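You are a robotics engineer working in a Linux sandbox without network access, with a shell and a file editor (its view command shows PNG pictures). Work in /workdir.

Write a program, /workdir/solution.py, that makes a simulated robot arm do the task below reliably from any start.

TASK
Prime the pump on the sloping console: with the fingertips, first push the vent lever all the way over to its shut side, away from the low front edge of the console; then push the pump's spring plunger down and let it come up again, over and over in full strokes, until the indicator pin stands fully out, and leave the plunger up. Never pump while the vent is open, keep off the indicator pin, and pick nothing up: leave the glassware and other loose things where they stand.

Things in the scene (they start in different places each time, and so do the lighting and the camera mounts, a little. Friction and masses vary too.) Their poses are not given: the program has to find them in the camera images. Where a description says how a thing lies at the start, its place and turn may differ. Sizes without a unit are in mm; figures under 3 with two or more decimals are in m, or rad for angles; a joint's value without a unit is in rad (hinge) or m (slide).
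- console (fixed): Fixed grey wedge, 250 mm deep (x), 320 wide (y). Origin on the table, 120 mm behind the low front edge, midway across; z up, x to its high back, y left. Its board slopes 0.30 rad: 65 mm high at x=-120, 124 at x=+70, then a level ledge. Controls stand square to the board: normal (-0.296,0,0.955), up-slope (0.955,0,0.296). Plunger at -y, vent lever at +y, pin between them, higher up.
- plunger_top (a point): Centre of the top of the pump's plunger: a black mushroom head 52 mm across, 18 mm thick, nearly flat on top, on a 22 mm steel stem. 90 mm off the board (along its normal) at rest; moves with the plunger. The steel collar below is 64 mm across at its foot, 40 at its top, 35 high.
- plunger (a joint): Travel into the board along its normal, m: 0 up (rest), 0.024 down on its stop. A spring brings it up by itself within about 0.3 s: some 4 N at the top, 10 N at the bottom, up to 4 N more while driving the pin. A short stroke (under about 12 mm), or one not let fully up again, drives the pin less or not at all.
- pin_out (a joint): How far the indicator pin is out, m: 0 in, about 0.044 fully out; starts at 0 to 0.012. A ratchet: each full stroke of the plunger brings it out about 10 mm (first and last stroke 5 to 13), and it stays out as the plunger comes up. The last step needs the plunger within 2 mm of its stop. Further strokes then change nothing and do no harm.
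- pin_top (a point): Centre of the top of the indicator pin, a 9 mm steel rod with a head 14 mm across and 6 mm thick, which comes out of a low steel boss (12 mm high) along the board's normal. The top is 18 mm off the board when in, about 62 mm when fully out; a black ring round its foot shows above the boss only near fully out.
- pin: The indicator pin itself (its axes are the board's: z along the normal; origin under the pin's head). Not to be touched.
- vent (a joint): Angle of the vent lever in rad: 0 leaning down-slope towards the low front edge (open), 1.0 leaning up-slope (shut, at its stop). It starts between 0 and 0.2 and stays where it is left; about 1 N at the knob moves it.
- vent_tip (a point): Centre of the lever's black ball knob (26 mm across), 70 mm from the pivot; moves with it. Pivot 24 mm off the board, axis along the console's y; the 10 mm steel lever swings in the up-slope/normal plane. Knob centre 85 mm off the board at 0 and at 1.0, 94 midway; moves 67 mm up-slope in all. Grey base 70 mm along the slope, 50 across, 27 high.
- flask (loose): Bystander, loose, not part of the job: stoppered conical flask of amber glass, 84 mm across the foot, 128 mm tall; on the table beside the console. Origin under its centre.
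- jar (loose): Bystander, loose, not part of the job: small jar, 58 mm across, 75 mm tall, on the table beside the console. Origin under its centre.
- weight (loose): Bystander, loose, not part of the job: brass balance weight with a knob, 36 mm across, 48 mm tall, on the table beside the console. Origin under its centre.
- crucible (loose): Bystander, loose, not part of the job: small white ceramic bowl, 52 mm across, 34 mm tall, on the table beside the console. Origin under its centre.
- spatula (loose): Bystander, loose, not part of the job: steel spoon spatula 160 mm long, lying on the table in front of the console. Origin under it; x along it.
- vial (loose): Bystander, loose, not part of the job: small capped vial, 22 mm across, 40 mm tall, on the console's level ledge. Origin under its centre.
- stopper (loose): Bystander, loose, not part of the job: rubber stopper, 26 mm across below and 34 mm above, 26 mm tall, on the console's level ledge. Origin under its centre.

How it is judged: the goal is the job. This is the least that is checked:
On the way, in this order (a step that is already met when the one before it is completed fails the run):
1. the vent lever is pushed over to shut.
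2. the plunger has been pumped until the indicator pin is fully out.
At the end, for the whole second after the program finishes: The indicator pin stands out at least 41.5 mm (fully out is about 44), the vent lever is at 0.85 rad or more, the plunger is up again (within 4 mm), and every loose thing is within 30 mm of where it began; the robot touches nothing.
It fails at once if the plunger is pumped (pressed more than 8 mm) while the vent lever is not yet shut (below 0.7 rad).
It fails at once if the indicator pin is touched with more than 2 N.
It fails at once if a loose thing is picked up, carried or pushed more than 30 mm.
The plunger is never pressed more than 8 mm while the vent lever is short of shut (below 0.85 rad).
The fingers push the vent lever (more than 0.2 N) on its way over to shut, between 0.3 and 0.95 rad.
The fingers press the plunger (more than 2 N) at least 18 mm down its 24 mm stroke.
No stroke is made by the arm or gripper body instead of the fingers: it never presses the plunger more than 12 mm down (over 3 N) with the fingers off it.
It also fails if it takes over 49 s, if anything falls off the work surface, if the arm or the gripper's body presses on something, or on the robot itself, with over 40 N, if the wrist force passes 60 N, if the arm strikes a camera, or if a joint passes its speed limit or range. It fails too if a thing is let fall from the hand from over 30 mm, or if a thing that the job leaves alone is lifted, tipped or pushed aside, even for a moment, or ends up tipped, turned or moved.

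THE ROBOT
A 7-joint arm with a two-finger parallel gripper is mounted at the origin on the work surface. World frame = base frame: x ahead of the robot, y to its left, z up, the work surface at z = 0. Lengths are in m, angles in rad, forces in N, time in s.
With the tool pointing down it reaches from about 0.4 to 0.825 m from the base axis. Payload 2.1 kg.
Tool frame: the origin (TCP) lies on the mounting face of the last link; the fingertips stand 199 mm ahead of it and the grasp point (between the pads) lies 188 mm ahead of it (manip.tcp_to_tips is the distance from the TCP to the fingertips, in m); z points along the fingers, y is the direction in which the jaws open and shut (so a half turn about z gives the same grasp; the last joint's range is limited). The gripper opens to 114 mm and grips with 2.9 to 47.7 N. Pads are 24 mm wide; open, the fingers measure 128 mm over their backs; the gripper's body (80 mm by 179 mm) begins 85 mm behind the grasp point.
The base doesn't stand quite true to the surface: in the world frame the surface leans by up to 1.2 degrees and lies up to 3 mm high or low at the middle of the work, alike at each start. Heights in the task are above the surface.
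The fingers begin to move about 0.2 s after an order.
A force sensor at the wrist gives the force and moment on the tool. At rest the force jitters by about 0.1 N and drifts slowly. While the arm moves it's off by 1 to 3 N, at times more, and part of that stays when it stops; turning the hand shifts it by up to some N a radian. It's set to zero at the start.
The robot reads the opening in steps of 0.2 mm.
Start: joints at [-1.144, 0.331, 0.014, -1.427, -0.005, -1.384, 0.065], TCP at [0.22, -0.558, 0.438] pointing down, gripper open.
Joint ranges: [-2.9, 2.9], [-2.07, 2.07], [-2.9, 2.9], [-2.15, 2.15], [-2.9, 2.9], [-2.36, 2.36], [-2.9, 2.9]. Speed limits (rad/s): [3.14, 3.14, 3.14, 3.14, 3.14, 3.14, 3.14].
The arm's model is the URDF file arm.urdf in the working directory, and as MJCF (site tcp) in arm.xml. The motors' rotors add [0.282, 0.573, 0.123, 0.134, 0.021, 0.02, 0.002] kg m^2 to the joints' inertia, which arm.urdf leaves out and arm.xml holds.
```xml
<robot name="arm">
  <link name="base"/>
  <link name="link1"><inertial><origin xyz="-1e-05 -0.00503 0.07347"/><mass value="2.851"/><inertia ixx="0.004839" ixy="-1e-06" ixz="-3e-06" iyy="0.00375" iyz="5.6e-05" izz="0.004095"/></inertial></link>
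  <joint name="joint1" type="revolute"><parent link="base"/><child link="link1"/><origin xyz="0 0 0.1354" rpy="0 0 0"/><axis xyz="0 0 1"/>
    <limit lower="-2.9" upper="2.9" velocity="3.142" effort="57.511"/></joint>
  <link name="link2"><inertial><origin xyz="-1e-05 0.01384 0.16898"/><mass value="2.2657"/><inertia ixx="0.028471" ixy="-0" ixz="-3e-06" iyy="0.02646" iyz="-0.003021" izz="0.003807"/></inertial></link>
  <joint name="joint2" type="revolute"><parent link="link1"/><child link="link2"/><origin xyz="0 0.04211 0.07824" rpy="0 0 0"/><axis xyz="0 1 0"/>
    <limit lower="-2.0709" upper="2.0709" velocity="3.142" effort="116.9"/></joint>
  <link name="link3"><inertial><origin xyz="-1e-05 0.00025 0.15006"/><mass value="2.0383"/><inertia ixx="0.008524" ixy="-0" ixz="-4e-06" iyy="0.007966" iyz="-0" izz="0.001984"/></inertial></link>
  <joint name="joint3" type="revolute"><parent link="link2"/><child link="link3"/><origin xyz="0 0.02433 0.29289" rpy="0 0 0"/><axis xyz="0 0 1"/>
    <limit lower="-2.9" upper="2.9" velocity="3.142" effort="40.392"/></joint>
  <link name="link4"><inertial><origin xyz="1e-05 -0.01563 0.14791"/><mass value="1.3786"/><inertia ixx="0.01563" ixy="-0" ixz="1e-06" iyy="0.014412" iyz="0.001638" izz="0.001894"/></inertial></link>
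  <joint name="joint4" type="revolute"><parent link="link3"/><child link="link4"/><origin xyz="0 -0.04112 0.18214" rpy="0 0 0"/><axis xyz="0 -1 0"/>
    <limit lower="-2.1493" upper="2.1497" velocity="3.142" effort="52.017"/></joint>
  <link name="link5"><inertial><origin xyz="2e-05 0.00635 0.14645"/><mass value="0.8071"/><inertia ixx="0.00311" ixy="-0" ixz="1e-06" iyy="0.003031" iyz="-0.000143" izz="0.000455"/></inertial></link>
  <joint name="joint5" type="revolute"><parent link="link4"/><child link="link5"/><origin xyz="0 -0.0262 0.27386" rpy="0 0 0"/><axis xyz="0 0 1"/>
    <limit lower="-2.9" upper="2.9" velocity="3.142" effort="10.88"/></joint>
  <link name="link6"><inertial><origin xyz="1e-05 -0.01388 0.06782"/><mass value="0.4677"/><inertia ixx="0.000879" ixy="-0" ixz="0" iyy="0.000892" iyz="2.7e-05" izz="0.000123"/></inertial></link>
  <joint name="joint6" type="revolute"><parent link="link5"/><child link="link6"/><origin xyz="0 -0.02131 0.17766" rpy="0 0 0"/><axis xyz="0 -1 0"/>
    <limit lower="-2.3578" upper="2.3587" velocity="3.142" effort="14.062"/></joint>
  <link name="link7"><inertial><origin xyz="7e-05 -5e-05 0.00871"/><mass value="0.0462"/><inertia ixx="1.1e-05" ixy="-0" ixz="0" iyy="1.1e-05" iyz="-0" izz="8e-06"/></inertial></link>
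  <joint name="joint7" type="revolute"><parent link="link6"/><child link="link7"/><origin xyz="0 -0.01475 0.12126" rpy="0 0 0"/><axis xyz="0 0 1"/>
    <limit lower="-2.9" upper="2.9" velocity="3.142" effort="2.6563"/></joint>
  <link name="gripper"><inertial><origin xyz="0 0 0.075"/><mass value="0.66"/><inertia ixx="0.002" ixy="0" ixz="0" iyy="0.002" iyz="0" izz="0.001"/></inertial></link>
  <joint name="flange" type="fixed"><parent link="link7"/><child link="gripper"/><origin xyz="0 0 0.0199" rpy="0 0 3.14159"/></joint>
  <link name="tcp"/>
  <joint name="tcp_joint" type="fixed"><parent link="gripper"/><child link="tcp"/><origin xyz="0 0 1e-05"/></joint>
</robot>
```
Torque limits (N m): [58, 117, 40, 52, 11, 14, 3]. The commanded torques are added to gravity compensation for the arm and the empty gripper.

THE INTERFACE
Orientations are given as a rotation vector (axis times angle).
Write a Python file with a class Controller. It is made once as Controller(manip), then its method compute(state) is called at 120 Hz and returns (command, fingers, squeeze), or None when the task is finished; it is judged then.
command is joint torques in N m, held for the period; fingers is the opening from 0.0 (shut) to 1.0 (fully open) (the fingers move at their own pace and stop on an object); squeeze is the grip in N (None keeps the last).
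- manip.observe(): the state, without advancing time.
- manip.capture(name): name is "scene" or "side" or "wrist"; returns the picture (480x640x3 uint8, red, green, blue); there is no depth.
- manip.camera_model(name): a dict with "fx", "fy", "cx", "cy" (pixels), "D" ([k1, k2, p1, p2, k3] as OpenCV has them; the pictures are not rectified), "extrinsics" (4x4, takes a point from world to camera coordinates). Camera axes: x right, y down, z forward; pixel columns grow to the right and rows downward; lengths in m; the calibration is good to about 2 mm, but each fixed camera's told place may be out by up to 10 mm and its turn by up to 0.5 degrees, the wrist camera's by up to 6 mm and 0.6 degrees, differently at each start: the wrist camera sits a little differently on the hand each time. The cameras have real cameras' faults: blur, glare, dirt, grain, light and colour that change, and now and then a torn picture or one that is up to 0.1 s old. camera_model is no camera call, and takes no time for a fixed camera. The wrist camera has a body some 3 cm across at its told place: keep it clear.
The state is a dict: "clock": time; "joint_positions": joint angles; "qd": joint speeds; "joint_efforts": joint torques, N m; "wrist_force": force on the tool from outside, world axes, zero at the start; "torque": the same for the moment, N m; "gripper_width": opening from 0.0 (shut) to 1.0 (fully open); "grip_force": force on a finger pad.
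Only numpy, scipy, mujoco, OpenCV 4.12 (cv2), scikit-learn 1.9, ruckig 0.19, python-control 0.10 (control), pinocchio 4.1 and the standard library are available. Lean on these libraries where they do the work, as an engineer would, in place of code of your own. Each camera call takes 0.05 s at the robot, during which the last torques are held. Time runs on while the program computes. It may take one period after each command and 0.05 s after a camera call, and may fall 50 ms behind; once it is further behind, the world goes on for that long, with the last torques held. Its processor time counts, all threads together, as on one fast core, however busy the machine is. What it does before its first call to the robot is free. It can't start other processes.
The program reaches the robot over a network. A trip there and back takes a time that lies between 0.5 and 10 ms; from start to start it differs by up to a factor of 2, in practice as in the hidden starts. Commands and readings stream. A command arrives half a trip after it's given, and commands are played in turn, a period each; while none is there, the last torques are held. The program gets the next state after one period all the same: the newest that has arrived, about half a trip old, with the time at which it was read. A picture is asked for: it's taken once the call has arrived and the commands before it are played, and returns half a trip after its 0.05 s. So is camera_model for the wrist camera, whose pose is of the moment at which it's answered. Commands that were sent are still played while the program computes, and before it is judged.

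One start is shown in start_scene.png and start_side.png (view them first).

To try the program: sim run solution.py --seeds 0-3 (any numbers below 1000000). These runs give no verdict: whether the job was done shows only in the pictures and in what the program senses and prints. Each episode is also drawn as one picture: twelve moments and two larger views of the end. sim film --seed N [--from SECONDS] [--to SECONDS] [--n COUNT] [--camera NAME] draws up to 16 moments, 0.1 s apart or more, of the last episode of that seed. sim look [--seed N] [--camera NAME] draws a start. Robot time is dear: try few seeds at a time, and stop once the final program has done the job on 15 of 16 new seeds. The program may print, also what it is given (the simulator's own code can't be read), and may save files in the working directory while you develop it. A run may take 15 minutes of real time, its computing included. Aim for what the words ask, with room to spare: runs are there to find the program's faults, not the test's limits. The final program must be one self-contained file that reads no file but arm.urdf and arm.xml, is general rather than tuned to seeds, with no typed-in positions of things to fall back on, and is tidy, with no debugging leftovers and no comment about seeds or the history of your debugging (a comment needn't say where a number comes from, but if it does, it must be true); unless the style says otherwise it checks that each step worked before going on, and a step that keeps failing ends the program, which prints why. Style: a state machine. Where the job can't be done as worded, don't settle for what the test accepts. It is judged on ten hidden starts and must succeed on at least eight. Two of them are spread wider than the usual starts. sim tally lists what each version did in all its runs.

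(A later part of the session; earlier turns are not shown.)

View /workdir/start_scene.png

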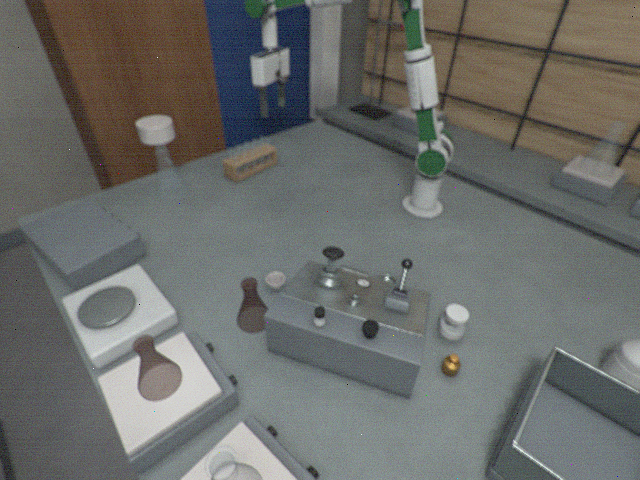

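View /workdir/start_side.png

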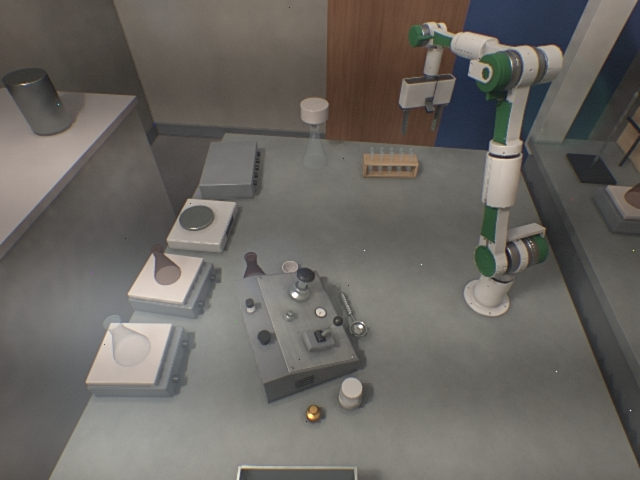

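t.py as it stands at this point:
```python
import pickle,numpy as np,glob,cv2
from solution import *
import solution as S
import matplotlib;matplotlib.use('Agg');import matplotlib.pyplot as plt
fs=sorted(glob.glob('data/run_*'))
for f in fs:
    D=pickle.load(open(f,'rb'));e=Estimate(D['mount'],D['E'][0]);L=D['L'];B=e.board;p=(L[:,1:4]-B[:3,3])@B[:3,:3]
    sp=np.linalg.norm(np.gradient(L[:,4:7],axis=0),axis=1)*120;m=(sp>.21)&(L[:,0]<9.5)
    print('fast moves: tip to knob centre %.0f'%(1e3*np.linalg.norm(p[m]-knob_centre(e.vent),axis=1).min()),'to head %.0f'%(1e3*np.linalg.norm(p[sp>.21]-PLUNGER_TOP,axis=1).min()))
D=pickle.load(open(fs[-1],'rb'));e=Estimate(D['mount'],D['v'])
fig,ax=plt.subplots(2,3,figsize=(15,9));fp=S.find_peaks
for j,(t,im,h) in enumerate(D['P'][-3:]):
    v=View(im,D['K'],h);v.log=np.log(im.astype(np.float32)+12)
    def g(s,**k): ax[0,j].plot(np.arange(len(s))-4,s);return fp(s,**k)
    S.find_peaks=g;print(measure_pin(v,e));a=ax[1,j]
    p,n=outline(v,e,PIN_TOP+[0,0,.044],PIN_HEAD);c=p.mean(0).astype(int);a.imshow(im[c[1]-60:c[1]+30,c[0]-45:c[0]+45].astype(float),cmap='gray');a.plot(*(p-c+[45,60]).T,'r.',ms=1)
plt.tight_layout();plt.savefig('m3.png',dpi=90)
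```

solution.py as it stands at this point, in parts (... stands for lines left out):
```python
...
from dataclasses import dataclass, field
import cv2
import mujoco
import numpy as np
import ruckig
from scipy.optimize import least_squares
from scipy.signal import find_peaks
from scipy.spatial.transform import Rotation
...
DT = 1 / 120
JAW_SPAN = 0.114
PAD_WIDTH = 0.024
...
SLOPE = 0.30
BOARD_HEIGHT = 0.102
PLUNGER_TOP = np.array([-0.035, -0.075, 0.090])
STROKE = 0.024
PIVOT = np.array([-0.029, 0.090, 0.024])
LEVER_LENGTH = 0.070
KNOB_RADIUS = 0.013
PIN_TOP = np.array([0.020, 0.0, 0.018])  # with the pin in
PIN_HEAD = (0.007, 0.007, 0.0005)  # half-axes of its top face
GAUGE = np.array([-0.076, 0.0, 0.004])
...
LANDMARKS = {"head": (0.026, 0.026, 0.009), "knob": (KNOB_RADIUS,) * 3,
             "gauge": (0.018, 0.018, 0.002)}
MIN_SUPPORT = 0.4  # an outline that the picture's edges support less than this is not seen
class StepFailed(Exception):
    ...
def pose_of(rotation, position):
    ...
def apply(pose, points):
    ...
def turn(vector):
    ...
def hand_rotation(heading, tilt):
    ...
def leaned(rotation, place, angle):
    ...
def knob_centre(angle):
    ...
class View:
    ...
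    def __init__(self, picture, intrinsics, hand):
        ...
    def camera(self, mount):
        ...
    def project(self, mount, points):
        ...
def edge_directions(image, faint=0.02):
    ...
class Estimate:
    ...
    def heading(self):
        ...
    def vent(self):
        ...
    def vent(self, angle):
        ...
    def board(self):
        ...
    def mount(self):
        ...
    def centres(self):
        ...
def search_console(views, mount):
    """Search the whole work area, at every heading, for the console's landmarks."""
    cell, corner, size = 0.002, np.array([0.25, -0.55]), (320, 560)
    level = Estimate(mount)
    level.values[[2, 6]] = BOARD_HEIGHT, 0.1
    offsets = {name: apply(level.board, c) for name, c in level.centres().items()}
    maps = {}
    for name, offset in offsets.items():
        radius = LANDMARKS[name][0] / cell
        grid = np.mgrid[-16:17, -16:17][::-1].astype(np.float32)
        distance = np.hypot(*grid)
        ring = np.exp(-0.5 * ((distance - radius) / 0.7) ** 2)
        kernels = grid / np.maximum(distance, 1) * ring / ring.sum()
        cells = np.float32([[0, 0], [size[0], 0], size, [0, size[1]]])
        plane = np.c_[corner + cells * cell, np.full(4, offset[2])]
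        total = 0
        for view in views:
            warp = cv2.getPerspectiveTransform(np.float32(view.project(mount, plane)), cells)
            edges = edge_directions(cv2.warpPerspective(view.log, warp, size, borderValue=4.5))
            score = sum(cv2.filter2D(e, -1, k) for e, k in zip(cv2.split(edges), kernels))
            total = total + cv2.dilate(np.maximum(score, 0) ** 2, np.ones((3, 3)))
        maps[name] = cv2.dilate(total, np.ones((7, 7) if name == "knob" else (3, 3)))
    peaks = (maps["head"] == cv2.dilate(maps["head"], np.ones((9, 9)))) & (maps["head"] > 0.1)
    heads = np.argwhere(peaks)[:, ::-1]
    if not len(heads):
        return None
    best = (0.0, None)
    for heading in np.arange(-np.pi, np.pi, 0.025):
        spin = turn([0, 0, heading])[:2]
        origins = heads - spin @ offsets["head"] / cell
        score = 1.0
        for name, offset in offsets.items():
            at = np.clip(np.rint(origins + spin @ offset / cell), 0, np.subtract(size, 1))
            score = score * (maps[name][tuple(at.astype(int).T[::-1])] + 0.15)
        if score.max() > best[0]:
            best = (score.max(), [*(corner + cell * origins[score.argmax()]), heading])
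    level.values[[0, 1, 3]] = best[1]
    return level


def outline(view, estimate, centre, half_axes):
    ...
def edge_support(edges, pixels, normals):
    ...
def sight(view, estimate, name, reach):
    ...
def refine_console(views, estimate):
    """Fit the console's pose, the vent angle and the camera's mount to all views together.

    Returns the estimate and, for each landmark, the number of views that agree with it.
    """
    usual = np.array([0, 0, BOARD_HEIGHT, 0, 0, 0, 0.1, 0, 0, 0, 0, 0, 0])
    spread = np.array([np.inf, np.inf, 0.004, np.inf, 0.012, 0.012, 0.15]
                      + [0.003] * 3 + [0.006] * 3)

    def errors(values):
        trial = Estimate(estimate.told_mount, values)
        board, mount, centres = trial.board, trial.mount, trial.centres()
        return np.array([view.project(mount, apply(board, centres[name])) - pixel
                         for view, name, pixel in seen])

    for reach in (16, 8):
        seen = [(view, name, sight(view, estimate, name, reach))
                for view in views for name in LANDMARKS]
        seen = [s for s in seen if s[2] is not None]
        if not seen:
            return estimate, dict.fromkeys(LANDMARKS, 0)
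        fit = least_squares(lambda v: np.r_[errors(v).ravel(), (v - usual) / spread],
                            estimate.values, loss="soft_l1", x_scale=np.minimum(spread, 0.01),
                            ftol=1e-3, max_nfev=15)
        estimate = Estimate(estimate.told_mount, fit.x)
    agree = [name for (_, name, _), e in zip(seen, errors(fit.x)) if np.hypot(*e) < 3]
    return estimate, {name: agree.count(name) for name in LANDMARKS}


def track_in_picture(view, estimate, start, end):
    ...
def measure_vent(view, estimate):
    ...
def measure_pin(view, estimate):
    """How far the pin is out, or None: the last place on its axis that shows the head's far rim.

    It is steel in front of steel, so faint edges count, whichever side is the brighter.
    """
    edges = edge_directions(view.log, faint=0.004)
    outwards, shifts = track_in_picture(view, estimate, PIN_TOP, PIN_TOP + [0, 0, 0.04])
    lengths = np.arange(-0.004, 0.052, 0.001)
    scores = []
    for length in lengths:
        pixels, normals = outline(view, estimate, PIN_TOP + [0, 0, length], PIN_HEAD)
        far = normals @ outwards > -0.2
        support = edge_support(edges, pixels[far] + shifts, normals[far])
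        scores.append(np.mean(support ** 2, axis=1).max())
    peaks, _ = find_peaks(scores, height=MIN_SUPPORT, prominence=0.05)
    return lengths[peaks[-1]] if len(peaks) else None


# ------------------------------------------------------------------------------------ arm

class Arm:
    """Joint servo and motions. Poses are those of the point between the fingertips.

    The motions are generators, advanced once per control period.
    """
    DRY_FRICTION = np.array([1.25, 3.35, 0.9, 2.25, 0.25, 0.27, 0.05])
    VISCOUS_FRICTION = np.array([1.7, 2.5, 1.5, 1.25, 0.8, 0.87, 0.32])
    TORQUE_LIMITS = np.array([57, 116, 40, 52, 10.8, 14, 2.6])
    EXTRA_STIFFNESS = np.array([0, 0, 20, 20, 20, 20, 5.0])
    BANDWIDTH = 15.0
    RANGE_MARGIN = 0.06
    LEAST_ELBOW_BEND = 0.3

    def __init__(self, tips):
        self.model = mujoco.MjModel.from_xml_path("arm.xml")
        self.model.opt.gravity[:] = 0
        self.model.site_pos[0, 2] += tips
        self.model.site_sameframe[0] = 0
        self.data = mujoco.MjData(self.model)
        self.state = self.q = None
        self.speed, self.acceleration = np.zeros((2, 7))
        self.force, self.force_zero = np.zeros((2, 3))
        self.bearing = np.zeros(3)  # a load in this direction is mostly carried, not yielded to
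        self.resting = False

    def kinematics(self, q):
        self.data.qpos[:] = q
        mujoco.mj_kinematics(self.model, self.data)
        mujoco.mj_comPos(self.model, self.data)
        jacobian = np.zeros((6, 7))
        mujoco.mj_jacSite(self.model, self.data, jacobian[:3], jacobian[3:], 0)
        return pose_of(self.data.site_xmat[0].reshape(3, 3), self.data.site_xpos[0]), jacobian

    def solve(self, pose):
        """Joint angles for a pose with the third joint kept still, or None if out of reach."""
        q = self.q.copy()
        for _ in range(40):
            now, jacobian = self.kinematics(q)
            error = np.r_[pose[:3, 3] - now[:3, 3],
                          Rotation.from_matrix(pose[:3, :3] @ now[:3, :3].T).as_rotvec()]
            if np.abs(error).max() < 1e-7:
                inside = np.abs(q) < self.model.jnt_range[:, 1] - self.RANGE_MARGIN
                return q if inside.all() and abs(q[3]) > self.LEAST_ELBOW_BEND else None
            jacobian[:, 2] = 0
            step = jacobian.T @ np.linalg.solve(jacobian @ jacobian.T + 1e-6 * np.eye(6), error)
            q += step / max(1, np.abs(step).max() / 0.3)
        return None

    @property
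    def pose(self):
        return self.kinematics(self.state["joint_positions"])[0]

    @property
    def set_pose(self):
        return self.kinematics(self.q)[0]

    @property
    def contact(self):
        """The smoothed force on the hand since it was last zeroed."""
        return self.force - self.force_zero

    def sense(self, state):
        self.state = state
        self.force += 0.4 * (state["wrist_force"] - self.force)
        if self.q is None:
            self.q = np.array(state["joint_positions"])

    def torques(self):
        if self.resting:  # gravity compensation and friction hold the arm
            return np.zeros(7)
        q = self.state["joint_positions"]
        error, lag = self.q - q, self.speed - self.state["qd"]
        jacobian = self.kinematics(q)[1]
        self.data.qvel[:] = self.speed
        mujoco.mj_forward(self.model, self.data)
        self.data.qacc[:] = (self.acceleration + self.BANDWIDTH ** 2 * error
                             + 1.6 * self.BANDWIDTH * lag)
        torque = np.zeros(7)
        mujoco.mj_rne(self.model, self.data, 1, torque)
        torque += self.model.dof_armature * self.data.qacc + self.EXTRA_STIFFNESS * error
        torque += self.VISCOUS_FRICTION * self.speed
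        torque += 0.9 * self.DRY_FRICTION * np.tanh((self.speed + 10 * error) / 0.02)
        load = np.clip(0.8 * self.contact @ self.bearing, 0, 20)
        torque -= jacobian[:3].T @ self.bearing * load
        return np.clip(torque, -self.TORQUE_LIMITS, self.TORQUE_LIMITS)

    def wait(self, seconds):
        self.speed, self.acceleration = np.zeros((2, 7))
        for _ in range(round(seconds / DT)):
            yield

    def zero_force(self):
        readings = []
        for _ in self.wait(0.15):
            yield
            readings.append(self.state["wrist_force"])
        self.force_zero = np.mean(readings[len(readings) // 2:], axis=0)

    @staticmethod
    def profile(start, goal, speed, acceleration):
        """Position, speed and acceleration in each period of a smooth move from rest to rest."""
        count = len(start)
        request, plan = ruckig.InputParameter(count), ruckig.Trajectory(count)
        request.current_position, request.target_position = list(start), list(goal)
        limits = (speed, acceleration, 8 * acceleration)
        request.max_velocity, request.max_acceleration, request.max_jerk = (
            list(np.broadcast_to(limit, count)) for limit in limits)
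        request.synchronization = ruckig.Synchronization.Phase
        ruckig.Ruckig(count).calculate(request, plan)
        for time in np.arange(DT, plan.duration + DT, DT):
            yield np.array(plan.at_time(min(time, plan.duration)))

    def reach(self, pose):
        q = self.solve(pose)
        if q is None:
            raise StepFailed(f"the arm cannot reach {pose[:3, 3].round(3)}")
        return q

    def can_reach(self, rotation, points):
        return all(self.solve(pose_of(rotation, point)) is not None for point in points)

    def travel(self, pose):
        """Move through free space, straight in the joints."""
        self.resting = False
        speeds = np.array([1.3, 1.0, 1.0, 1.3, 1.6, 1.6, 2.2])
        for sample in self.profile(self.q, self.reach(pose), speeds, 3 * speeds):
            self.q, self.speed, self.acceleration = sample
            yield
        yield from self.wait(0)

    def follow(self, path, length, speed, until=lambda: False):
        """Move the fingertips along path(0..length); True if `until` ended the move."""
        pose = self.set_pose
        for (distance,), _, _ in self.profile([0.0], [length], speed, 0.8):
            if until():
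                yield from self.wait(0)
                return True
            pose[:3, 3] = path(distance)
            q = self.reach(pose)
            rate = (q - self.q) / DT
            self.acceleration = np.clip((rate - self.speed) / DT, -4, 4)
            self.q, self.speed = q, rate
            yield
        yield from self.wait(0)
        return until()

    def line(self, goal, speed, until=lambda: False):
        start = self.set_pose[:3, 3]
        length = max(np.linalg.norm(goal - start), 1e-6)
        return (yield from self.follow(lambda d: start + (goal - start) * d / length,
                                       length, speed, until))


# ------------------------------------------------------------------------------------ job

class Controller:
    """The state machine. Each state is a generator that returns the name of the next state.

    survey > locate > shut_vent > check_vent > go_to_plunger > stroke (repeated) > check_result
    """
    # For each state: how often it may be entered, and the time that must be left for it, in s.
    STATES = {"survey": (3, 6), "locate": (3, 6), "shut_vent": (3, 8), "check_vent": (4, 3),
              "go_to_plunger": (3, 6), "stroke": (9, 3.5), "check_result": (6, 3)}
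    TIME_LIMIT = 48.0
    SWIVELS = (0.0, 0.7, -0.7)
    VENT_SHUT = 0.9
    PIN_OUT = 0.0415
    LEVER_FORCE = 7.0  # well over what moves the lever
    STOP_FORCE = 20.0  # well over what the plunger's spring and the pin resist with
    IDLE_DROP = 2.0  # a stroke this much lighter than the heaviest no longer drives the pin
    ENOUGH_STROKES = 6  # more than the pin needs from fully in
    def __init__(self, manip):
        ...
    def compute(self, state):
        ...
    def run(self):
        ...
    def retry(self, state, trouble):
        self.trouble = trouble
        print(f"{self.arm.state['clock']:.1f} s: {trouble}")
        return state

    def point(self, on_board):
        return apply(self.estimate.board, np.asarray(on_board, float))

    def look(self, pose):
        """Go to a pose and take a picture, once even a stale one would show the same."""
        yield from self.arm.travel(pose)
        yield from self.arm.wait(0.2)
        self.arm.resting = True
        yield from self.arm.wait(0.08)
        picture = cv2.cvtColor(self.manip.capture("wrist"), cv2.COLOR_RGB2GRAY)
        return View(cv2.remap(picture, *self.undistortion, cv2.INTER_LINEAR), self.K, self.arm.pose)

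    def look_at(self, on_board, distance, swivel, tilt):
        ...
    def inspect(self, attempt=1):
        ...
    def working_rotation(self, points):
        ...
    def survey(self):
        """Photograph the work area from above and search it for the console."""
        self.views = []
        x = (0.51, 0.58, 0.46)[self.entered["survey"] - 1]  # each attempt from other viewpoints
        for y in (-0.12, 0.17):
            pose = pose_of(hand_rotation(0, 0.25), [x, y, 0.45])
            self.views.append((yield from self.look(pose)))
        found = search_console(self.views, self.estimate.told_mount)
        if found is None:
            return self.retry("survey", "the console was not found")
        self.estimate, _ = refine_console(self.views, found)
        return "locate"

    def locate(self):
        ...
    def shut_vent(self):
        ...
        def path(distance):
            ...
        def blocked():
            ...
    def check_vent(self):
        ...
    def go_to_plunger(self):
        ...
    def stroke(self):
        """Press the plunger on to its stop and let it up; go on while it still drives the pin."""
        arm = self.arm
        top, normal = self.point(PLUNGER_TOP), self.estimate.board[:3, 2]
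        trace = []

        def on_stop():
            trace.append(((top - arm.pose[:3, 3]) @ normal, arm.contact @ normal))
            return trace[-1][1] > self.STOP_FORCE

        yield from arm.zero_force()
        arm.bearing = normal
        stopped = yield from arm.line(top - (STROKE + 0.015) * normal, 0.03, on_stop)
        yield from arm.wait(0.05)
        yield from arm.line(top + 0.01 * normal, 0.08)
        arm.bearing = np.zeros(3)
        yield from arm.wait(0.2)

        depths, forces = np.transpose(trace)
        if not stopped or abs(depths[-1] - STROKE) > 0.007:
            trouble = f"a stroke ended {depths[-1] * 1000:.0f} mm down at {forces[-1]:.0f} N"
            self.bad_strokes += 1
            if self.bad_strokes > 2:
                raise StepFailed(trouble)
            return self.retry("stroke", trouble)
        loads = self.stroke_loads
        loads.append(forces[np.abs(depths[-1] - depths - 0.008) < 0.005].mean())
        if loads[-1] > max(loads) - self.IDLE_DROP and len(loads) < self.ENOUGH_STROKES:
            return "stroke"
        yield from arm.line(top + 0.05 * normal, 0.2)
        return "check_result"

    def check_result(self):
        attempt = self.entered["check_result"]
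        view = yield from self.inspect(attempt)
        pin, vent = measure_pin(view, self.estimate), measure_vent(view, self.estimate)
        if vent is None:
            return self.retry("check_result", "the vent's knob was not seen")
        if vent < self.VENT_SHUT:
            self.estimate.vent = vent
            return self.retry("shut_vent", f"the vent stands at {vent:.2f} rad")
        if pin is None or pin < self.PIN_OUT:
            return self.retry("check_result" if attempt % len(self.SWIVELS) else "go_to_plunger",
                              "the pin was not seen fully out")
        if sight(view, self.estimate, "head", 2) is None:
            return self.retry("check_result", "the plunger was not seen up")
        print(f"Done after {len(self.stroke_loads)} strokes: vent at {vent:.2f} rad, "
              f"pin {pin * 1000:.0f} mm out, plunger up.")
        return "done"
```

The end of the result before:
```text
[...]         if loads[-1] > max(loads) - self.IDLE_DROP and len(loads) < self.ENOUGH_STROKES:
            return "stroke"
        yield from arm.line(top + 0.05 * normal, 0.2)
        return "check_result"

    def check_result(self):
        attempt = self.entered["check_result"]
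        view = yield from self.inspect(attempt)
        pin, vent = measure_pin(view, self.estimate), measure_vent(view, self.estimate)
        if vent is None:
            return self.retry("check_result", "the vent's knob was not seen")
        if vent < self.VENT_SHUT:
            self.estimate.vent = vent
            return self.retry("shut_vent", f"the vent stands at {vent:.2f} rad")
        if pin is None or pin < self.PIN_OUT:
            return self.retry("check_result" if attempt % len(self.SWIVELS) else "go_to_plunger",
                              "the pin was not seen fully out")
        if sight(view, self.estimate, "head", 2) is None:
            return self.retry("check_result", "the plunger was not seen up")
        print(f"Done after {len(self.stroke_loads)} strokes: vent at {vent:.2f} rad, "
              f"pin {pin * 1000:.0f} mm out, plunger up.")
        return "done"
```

```bash
cd /workdir; python - <<'E'
s=open('solution.py').read()
s=s.replace('"""Search the whole work area, at every heading, for the console\'s landmarks."""','"""Search the whole work area for the landmarks of a console whose front faces the robot."""')
s=s.replace('np.arange(-np.pi, np.pi, 0.025)','np.arange(-np.pi / 2, np.pi / 2, 0.025)')
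open('solution.py','w').write(s)
E
cat > ends.py <<'E'
import sys,glob,cv2,numpy as np,os
T=[]
for s in sys.argv[1:]:
    f=max(glob.glob(f'pics/film_*_{s}.png'),key=os.path.getmtime);im=cv2.imread(f)
    a=im[675:1125,0:600].copy();cv2.putText(a,s,(500,430),0,1,(0,255,255),2)
    T.append(np.vstack([a[:330],np.hstack([im[0:225,0:300],im[450:675,900:1200]])]))
cv2.imwrite('m.png',np.vstack([np.hstack(T[i:i+2]) for i in range(0,len(T),2)]) if len(T)<=4 else np.vstack([np.hstack(T[i:i+3]) for i in range(0,len(T),3)]))
E
sim run solution.py --seeds 1000-1003; python ends.py 1000 1001 1002 1003
```

View /workdir/m.png

```text
seed 1000: ran (32.5 s, 0.28 s of it while the program computed)
  peaks (forces smoothed over 0.04 s; joint_speed as a share of its limit): {'wrist_N': 24.95, 'joint_speed': 0.74}
  printed:
    Done after 5 strokes: vent at 0.98 rad, pin 45 mm out, plunger up.
seed 1001: ran (33.11 s, 0.27 s of it while the program computed)
  peaks (forces smoothed over 0.04 s; joint_speed as a share of its limit): {'wrist_N': 23.49, 'joint_speed': 0.72}
  printed:
    30.7 s: the pin was not seen fully out
    Done after 5 strokes: vent at 0.98 rad, pin 43 mm out, plunger up.
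seed 1002: ran (32.07 s, 0.28 s of it while the program computed)
  peaks (forces smoothed over 0.04 s; joint_speed as a share of its limit): {'wrist_N': 25.77, 'joint_speed': 0.72}
  printed:
    Done after 5 strokes: vent at 1.00 rad, pin 46 mm out, plunger up.
seed 1003: ran (45.28 s, 0.93 s of it while the program computed)
  peaks (forces smoothed over 0.04 s; joint_speed as a share of its limit): {'wrist_N': 20.06, 'joint_speed': 0.74}
  printed:
    7.0 s: too few views agree on the console: {'head': 2, 'knob': 5, 'gauge': 0}
    13.8 s: too few views agree on the console: {'head': 2, 'knob': 5, 'gauge': 0}
    41.3 s: the pin was not seen fully out
    42.4 s: the pin was not seen fully out
    43.7 s: the pin was not seen fully out
    Gave up in state 'go_to_plunger': no time left (last trouble: the pin was not seen fully out)
seed 1000 drawn, picture: /workdir/pics/film_19_1000.png
seed 1001 drawn, picture: /workdir/pics/film_19_1001.png
seed 1002 drawn, picture: /workdir/pics/film_19_1002.png
seed 1003 drawn, picture: /workdir/pics/film_19_1003.png
4 run
```

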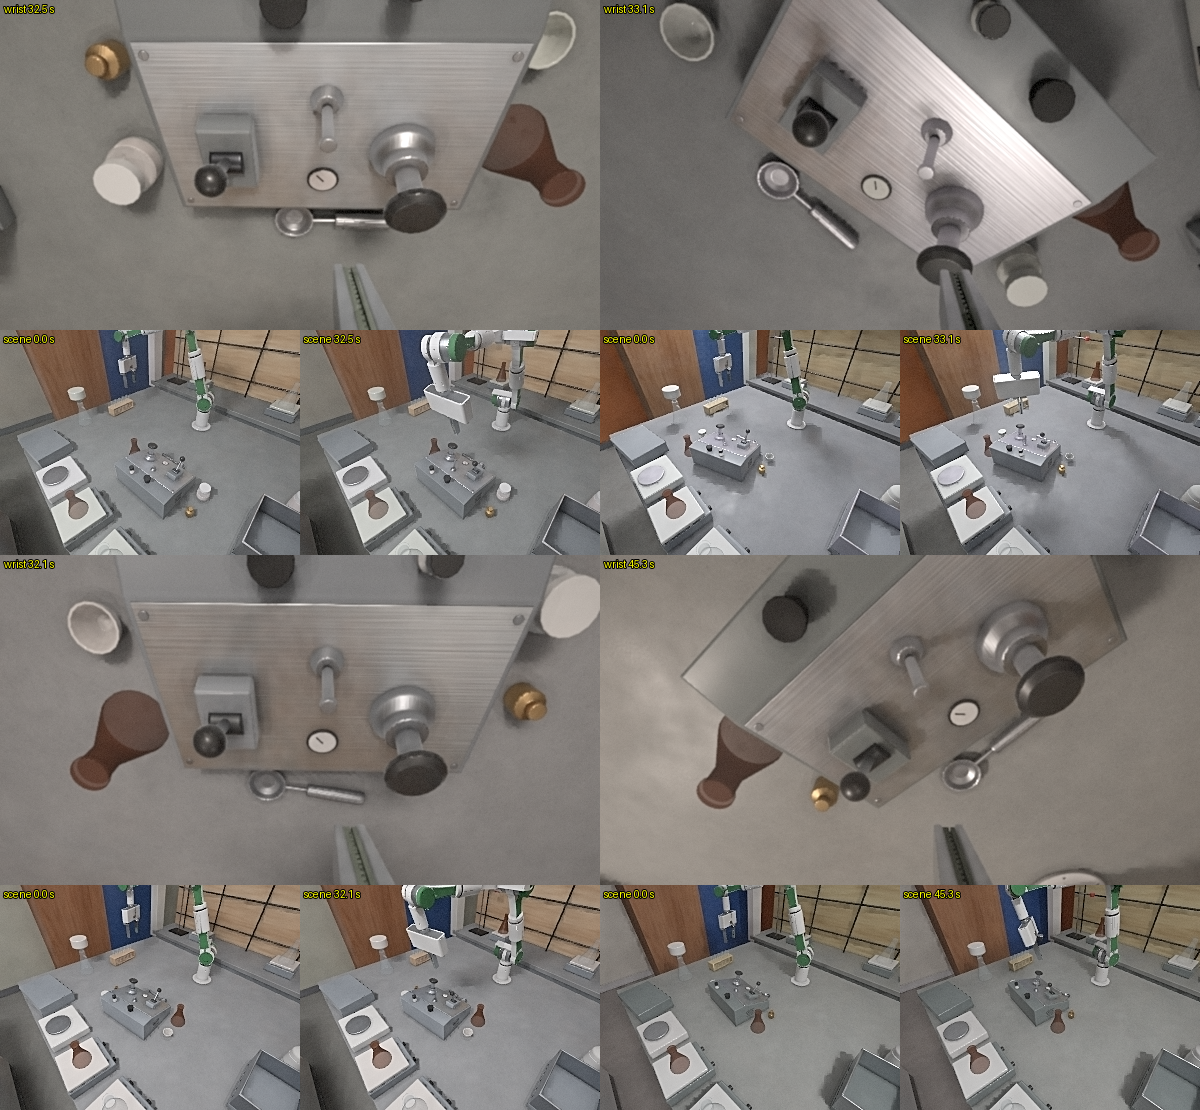

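```bash
cd /workdir; cat solution.py tail.py > dev.py; sim run dev.py --seeds 1003; cat > t.py <<'E'
import pickle,numpy as np,glob,cv2
from solution import *
D=pickle.load(open(sorted(glob.glob('data/run_*'))[-1],'rb'));T=[]
for j,(t,im,h) in enumerate(D['P']):
    e=Estimate(D['mount'],D['E'][j//5] if j<5*len(D['E']) else D['v']);v=View(im,D['K'],h);c=cv2.cvtColor(im.astype(np.uint8),cv2.COLOR_GRAY2BGR)
    for n,ce in e.centres().items():
        for q in outline(v,e,ce,LANDMARKS[n])[0][::3]:cv2.circle(c,tuple(np.rint(q).astype(int)),1,(0,0,255))
    T.append(cv2.resize(c,(480,360)))
while len(T)%5:T.append(T[0]*0)
cv2.imwrite('m.png',np.vstack([np.hstack(T[i:i+5]) for i in range(0,len(T),5)]))
E
python t.py
```

View /workdir/m.png

```text
seed 1003: ran (45.19 s, 0.85 s of it while the program computed)
  peaks (forces smoothed over 0.04 s; joint_speed as a share of its limit): {'wrist_N': 20.07, 'joint_speed': 0.74}
  printed:
    7.0 s: too few views agree on the console: {'head': 2, 'knob': 5, 'gauge': 0}
    located 7.0 [ 0.542   0.0079  0.1041  0.9761  0.0027  0.2914 -0.6504 -0.0001 -0.0034  0.002  -0.0014  0.0031  0.0068]
    13.8 s: too few views agree on the console: {'head': 2, 'knob': 5, 'gauge': 0}
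    located 13.8 [ 0.5395  0.0075  0.1045  0.9692  0.0025  0.3453 -0.727  -0.0017 -0.0033 -0.0004 -0.0042  0.0045  0.0057]
    located 21.2 [ 0.4963 -0.1259  0.1041 -0.0926 -0.0097 -0.0043  0.0071  0.0002 -0.0029 -0.0016 -0.002   0.002   0.0057]
    41.2 s: the pin was not seen fully out
    42.3 s: the pin was not seen fully out
    43.6 s: the pin was not seen fully out
    Gave up in state 'go_to_plunger': no time left (last trouble: the pin was not seen fully out)
    loads [10.5 10.2 10.7  7.4]
seed 1003 drawn, picture: /workdir/pics/film_20_1003.png
1 run
```

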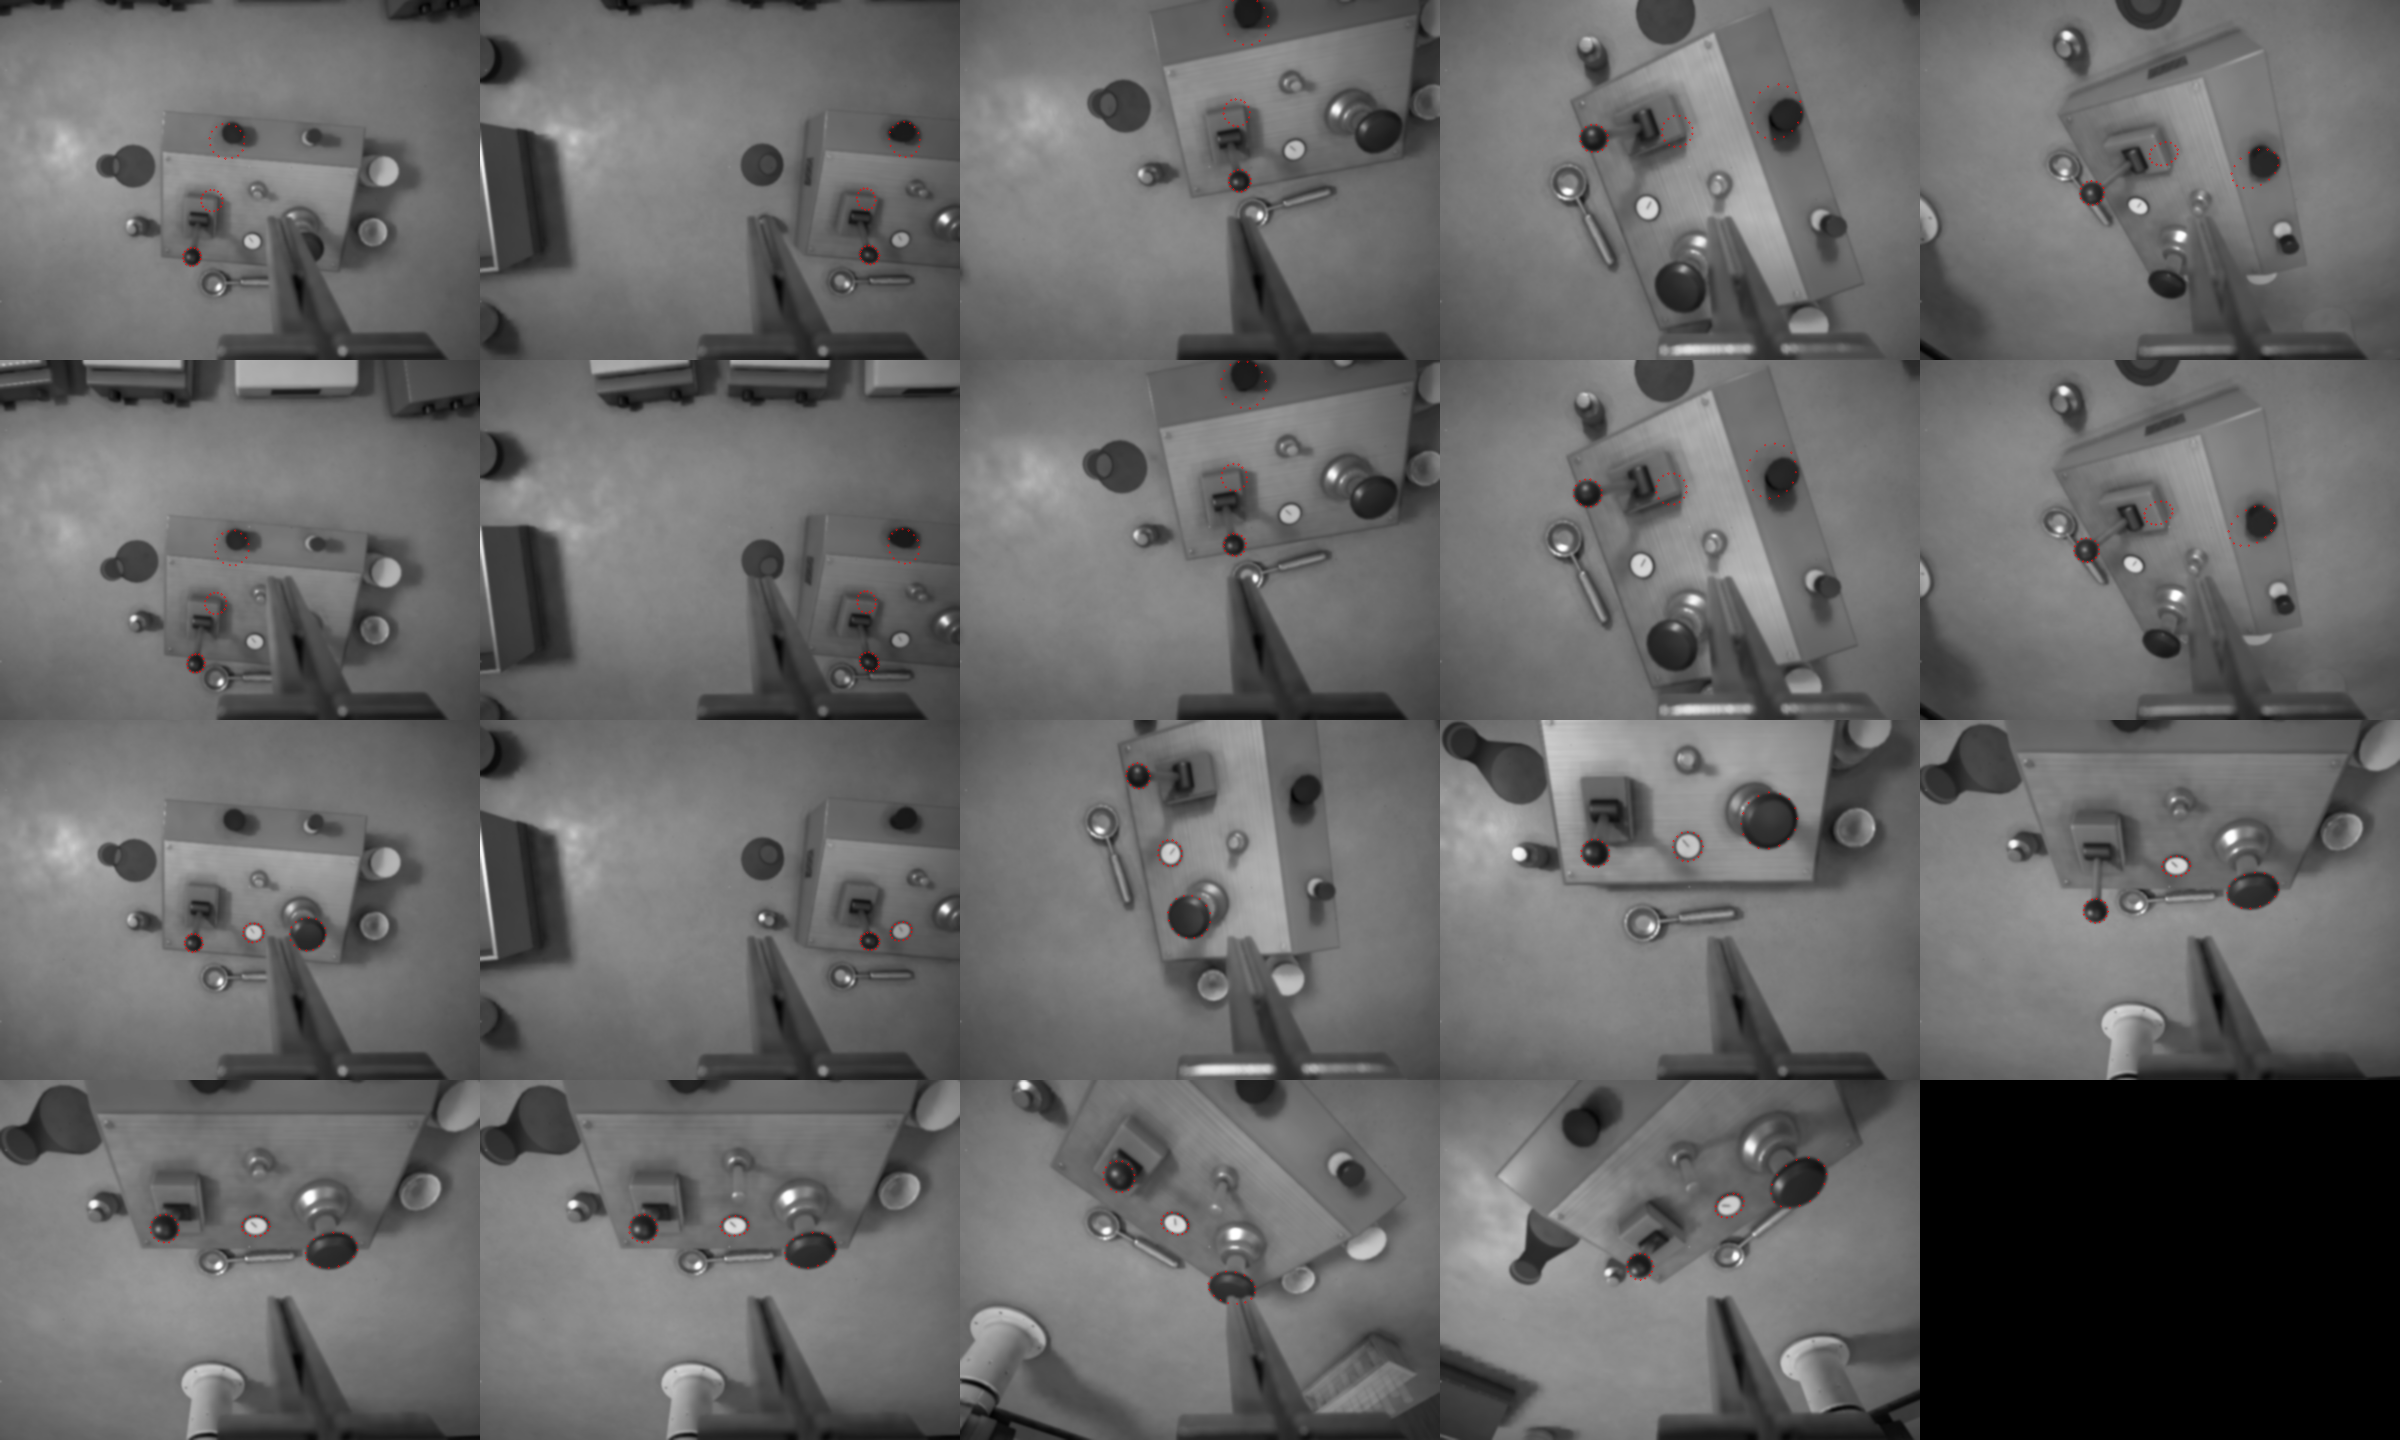

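```bash
cd /workdir; cat > t.py <<'E'
import pickle,numpy as np,glob,cv2
from solution import *
import solution as S
import matplotlib;matplotlib.use('Agg');import matplotlib.pyplot as plt
fs=sorted(glob.glob('data/run_*'))
D=pickle.load(open(fs[-1],'rb'));e=Estimate(D['mount'],D['v'])
fig,ax=plt.subplots(2,4,figsize=(20,10));fp=S.find_peaks
for j,(t,im,h) in enumerate(D['P'][-4:]):
    v=View(im,D['K'],h);v.log=np.log(im.astype(np.float32)+12)
    def g(s,**k): ax[0,j].plot(np.arange(len(s))-4,s);return fp(s,**k)
    S.find_peaks=g;print(measure_pin(v,e));a=ax[1,j]
    p,n=outline(v,e,PIN_TOP+[0,0,.044],PIN_HEAD);c=p.mean(0).astype(int);a.imshow(im[c[1]-65:c[1]+25,c[0]-45:c[0]+45].astype(float),cmap='gray');a.plot(*(p-c+[45,65]).T,'r.',ms=1)
plt.tight_layout();plt.savefig('m3.png',dpi=90)
E
python t.py
```

View /workdir/m3.png

```text
0.012
0.039999999999999994
0.039999999999999994
0.039999999999999994
```

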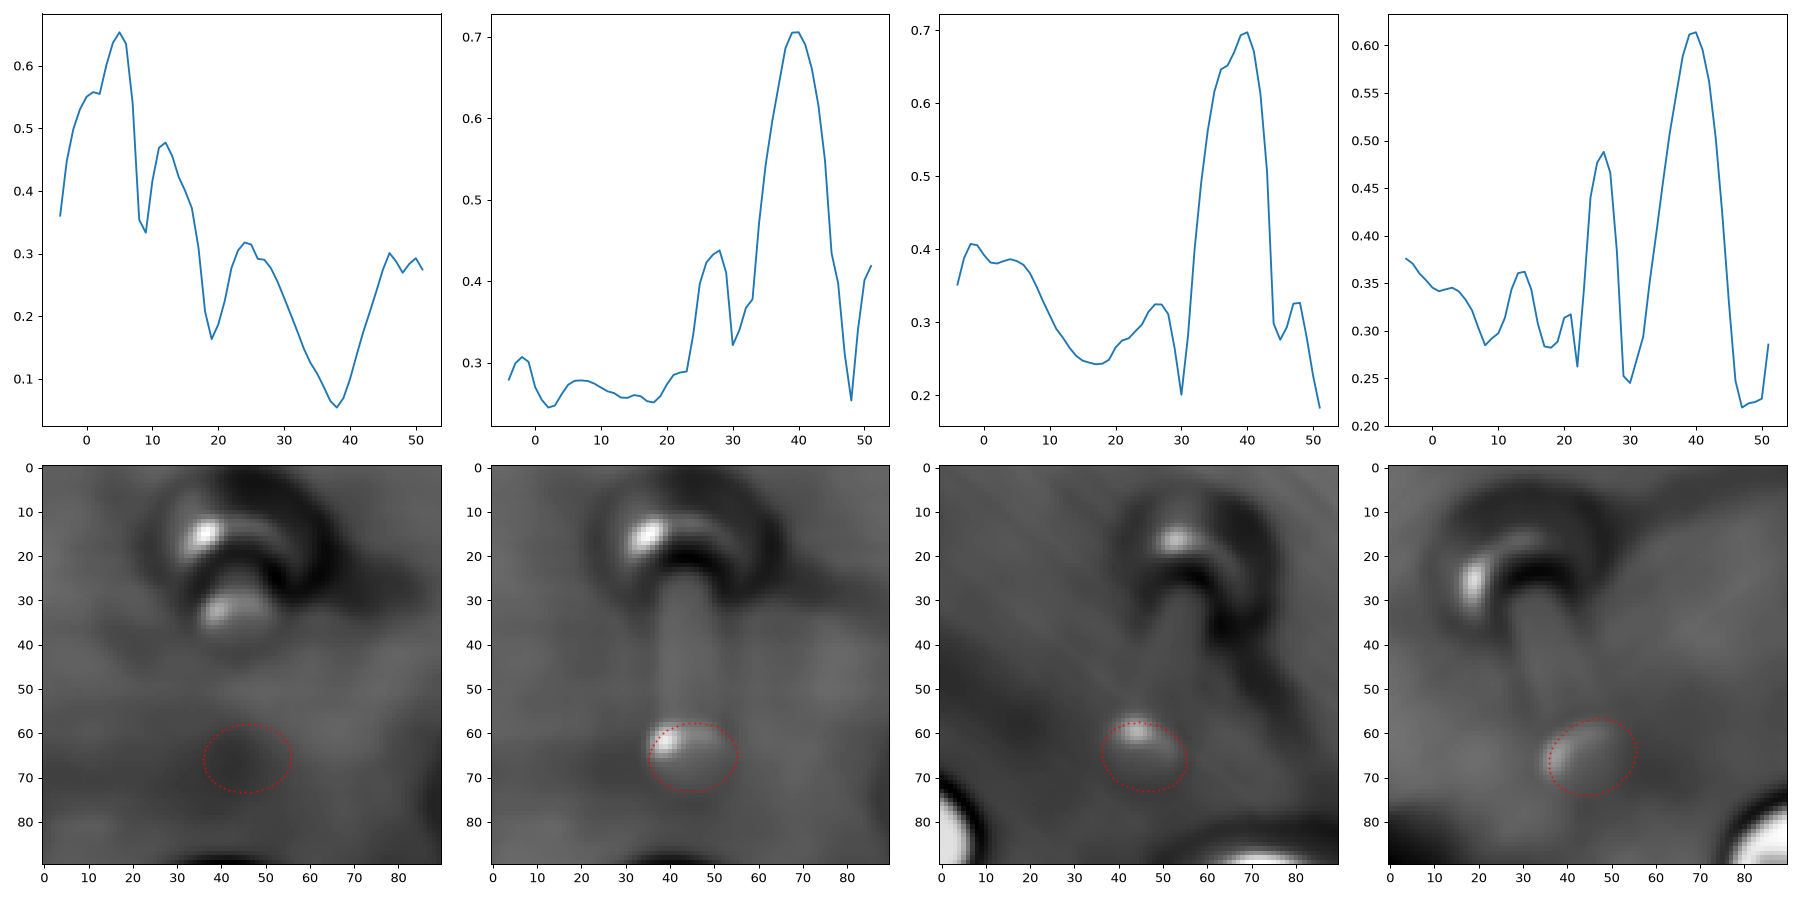

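```bash
cd /workdir; python - <<'E'
s=open('solution.py').read()
def rep(a,b):
    global s
    assert s.count(a)==1,a
    s=s.replace(a,b)
rep('''        """Photograph the work area from above and search it for the console."""
        self.views = []
        x = (0.51, 0.58, 0.46)[self.entered["survey"] - 1]  # each attempt from other viewpoints
        for y in (-0.12, 0.17):
            pose = pose_of(hand_rotation(0, 0.25), [x, y, 0.45])
''','''        """Photograph the work area from above and search all pictures so far for the console."""
        for x, y in self.SURVEY_POINTS[self.entered["survey"] - 1]:
            pose = pose_of(hand_rotation(0, 0.25), [x, y, 0.47])
''')
rep('''        if found is None:
            return self.retry("survey", "the console was not found")
        self.estimate, _ = refine_console(self.views, found)
        return "locate"
''','''        if found is not None:
            self.estimate, agree = refine_console(self.views, found)
            if min(agree.values()) > 0:
                return "locate"
        return self.retry("survey", "the console was not found")
''')
rep('''    SWIVELS = (0.0, 0.7, -0.7)
''','''    # Where the hand goes to look, attempt by attempt; what the fingers hide, a neighbour shows.
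    SURVEY_POINTS = (((0.44, -0.19), (0.51, 0.02), (0.44, 0.22)),
                     ((0.55, 0.30), (0.38, 0.04), (0.55, -0.28)),
                     ((0.60, -0.10), (0.60, 0.12)))
    SWIVELS = (0.0, 0.7, -0.7)
''')
rep('''    PIN_OUT = 0.0415
''','''    PIN_OUT = 0.0415
    PIN_READING_SLACK = 0.004  # in flat light the camera reads the pin this much too short
''')
rep('''    def look(self, pose):''','''    def pump_is_idle(self):
        """Whether the last full stroke was too light to have driven the pin all the way."""
        return self.stroke_loads[-1] < max(self.stroke_loads) - self.IDLE_DROP

    def look(self, pose):''')
rep('too light to have driven the pin all the way','so light that the pin has no further to go')
rep('''        loads = self.stroke_loads
        loads.append(forces[np.abs(depths[-1] - depths - 0.008) < 0.005].mean())
        if loads[-1] > max(loads) - self.IDLE_DROP and len(loads) < self.ENOUGH_STROKES:
''','''        driving = np.abs(depths[-1] - depths - 0.008) < 0.005  # 3 to 13 mm above the stop
        self.stroke_loads.append(forces[driving].mean())
        if not self.pump_is_idle() and len(self.stroke_loads) < self.ENOUGH_STROKES:
''')
rep('''        if pin is None or pin < self.PIN_OUT:
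''','''        slack = self.PIN_READING_SLACK if self.pump_is_idle() else 0.0
        if pin is None or pin < self.PIN_OUT - slack:
''')
rep('''        print(f"Done after {len(self.stroke_loads)} strokes: vent at {vent:.2f} rad, "
              f"pin {pin * 1000:.0f} mm out, plunger up.")''','''        print(f"Done: vent seen at {vent:.2f} rad, pin seen {pin * 1000:.0f} mm out, plunger up; "
              f"the strokes took {np.round(self.stroke_loads, 1)} N.")''')
rep('''    for reach in (16, 8):''','''    def residuals(values):
        pixels = errors(values).ravel()
        return np.r_[pixels / (1 + pixels ** 2) ** 0.25, (values - usual) / spread]  # outliers damped

    for reach in (16, 8):''')
rep('''        return np.r_[pixels / (1 + pixels ** 2) ** 0.25, (values - usual) / spread]  # outliers damped
''','''        robust = pixels / (1 + pixels ** 2 / 4) ** 0.25  # a wrong sighting must not dominate
        return np.r_[robust, (values - usual) / spread]
''')
rep('''        fit = least_squares(lambda v: np.r_[errors(v).ravel(), (v - usual) / spread],
                            estimate.values, loss="soft_l1", x_scale=np.minimum(spread, 0.01),
''','''        fit = least_squares(residuals, estimate.values, x_scale=np.minimum(spread, 0.01),
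''')
open('solution.py','w').write(s)
E
cat > t.py <<'E'
import pickle,numpy as np,glob,cv2,time
from solution import *
np.set_printoptions(precision=4,suppress=True,linewidth=170)
def views(D):
    V=[]
    for t,im,h in D['P']:
        v=View(im,D['K'],h);v.log=np.log(im.astype(np.float32)+12);v.edges=edge_directions(v.log);V.append(v)
    return V
for f in sorted(glob.glob('old/run_*')+glob.glob('data/run_*')):
    D=pickle.load(open(f,'rb'));V=views(D)
    e,n=refine_console(V[:2],search_console(V[:2],D['mount']));e,n2=refine_console(V[:5],e)
    print(list(n.values()),list(n2.values()),(e.values-D['E'][-1])[[0,1,2,3,6]])
t=time.process_time();e,n=refine_console(V[:5],search_console(V[:5],D['mount']));print('accumulated',n,(e.values-D['E'][-1])[:4],time.process_time()-t)
# survey coverage: least number of views with the landmark clear of the fingers and inside the frame
mount=D['mount'];K=D['K'];import matplotlib.path as mp
fing=mp.Path([(330,262),(410,262),(480,400),(610,400),(610,600),(250,600),(250,400),(330,400)])
for y in np.arange(.44,-.42,-.04):
    r=''
    for x in np.arange(.32,.80,.02):
        c=0
        for px,py in Controller.SURVEY_POINTS[0]:
            v=View(np.zeros((8,8)),K,pose_of(hand_rotation(0,.25),[px,py,.47]));u=v.project(mount,np.array([x,y,.168]))
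            c+=(20<u[0]<620 and 20<u[1]<400 and not fing.contains_point(u))
        r+=str(c)
    print('%5.2f'%y,r)
E
python t.py; awk 'length>100' solution.py
```

```text
[1, 2, 1] [4, 5, 3] [-0.     -0.      0.0001 -0.0004 -0.0007]
[2, 2, 2] [5, 5, 5] [ 0.     -0.     -0.0002 -0.0003 -0.0004]
[2, 2, 1] [5, 5, 4] [-0.0001 -0.0001  0.0005 -0.0017 -0.0052]
[1, 2, 1] [4, 5, 4] [ 0.     -0.0001  0.     -0.0012 -0.0036]
[1, 2, 1] [4, 5, 4] [ 0.     -0.0001  0.     -0.0012 -0.0036]
[2, 2, 2] [5, 5, 5] [-0.     -0.      0.     -0.0007 -0.0011]
[2, 2, 0] [5, 5, 2] [ 0.     -0.      0.     -0.0006 -0.0017]
[1, 2, 1] [4, 5, 4] [-0.     -0.      0.0003 -0.001  -0.0041]
[2, 2, 0] [5, 5, 3] [-0.     -0.      0.0001 -0.0005 -0.0015]
[1, 0, 0] [2, 4, 0] [ 0.0465  0.145   0.0062  1.232  -0.1882]
[2, 2, 2] [5, 5, 5] [-0.0002 -0.0003 -0.0002 -0.0059 -0.0009]
[2, 2, 1] [5, 5, 3] [ 0.0001 -0.0002 -0.0001 -0.0035  0.0075]
accumulated {'head': 5, 'knob': 5, 'gauge': 3} [ 0.0002 -0.0002 -0.0001 -0.0038] 0.9121163790000004
 0.44 111111111111111111110000
 0.40 111111111111111111110000
 0.36 112222222222222222221110
 0.32 112222222222222222221110
 0.28 112222222222222222221110
 0.24 112222222222222222221110
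 0.20 001111222222222222221110
 0.16 112222333333333333331110
 0.12 112233333333333333331110
 0.08 223333333333333333331110
 0.04 223333333333333333331110
 0.00 222222222233333333331110
-0.04 222222222233333333331110
-0.08 222222223333333333331110
-0.12 111122222222222222221110
-0.16 112222222222222222221110
-0.20 001111222222222222221110
-0.24 001111222222222222221110
-0.28 001112222222222222221110
-0.32 011111111111111111110000
-0.36 111111111111111111110000
-0.40 111111111111111111110000
```

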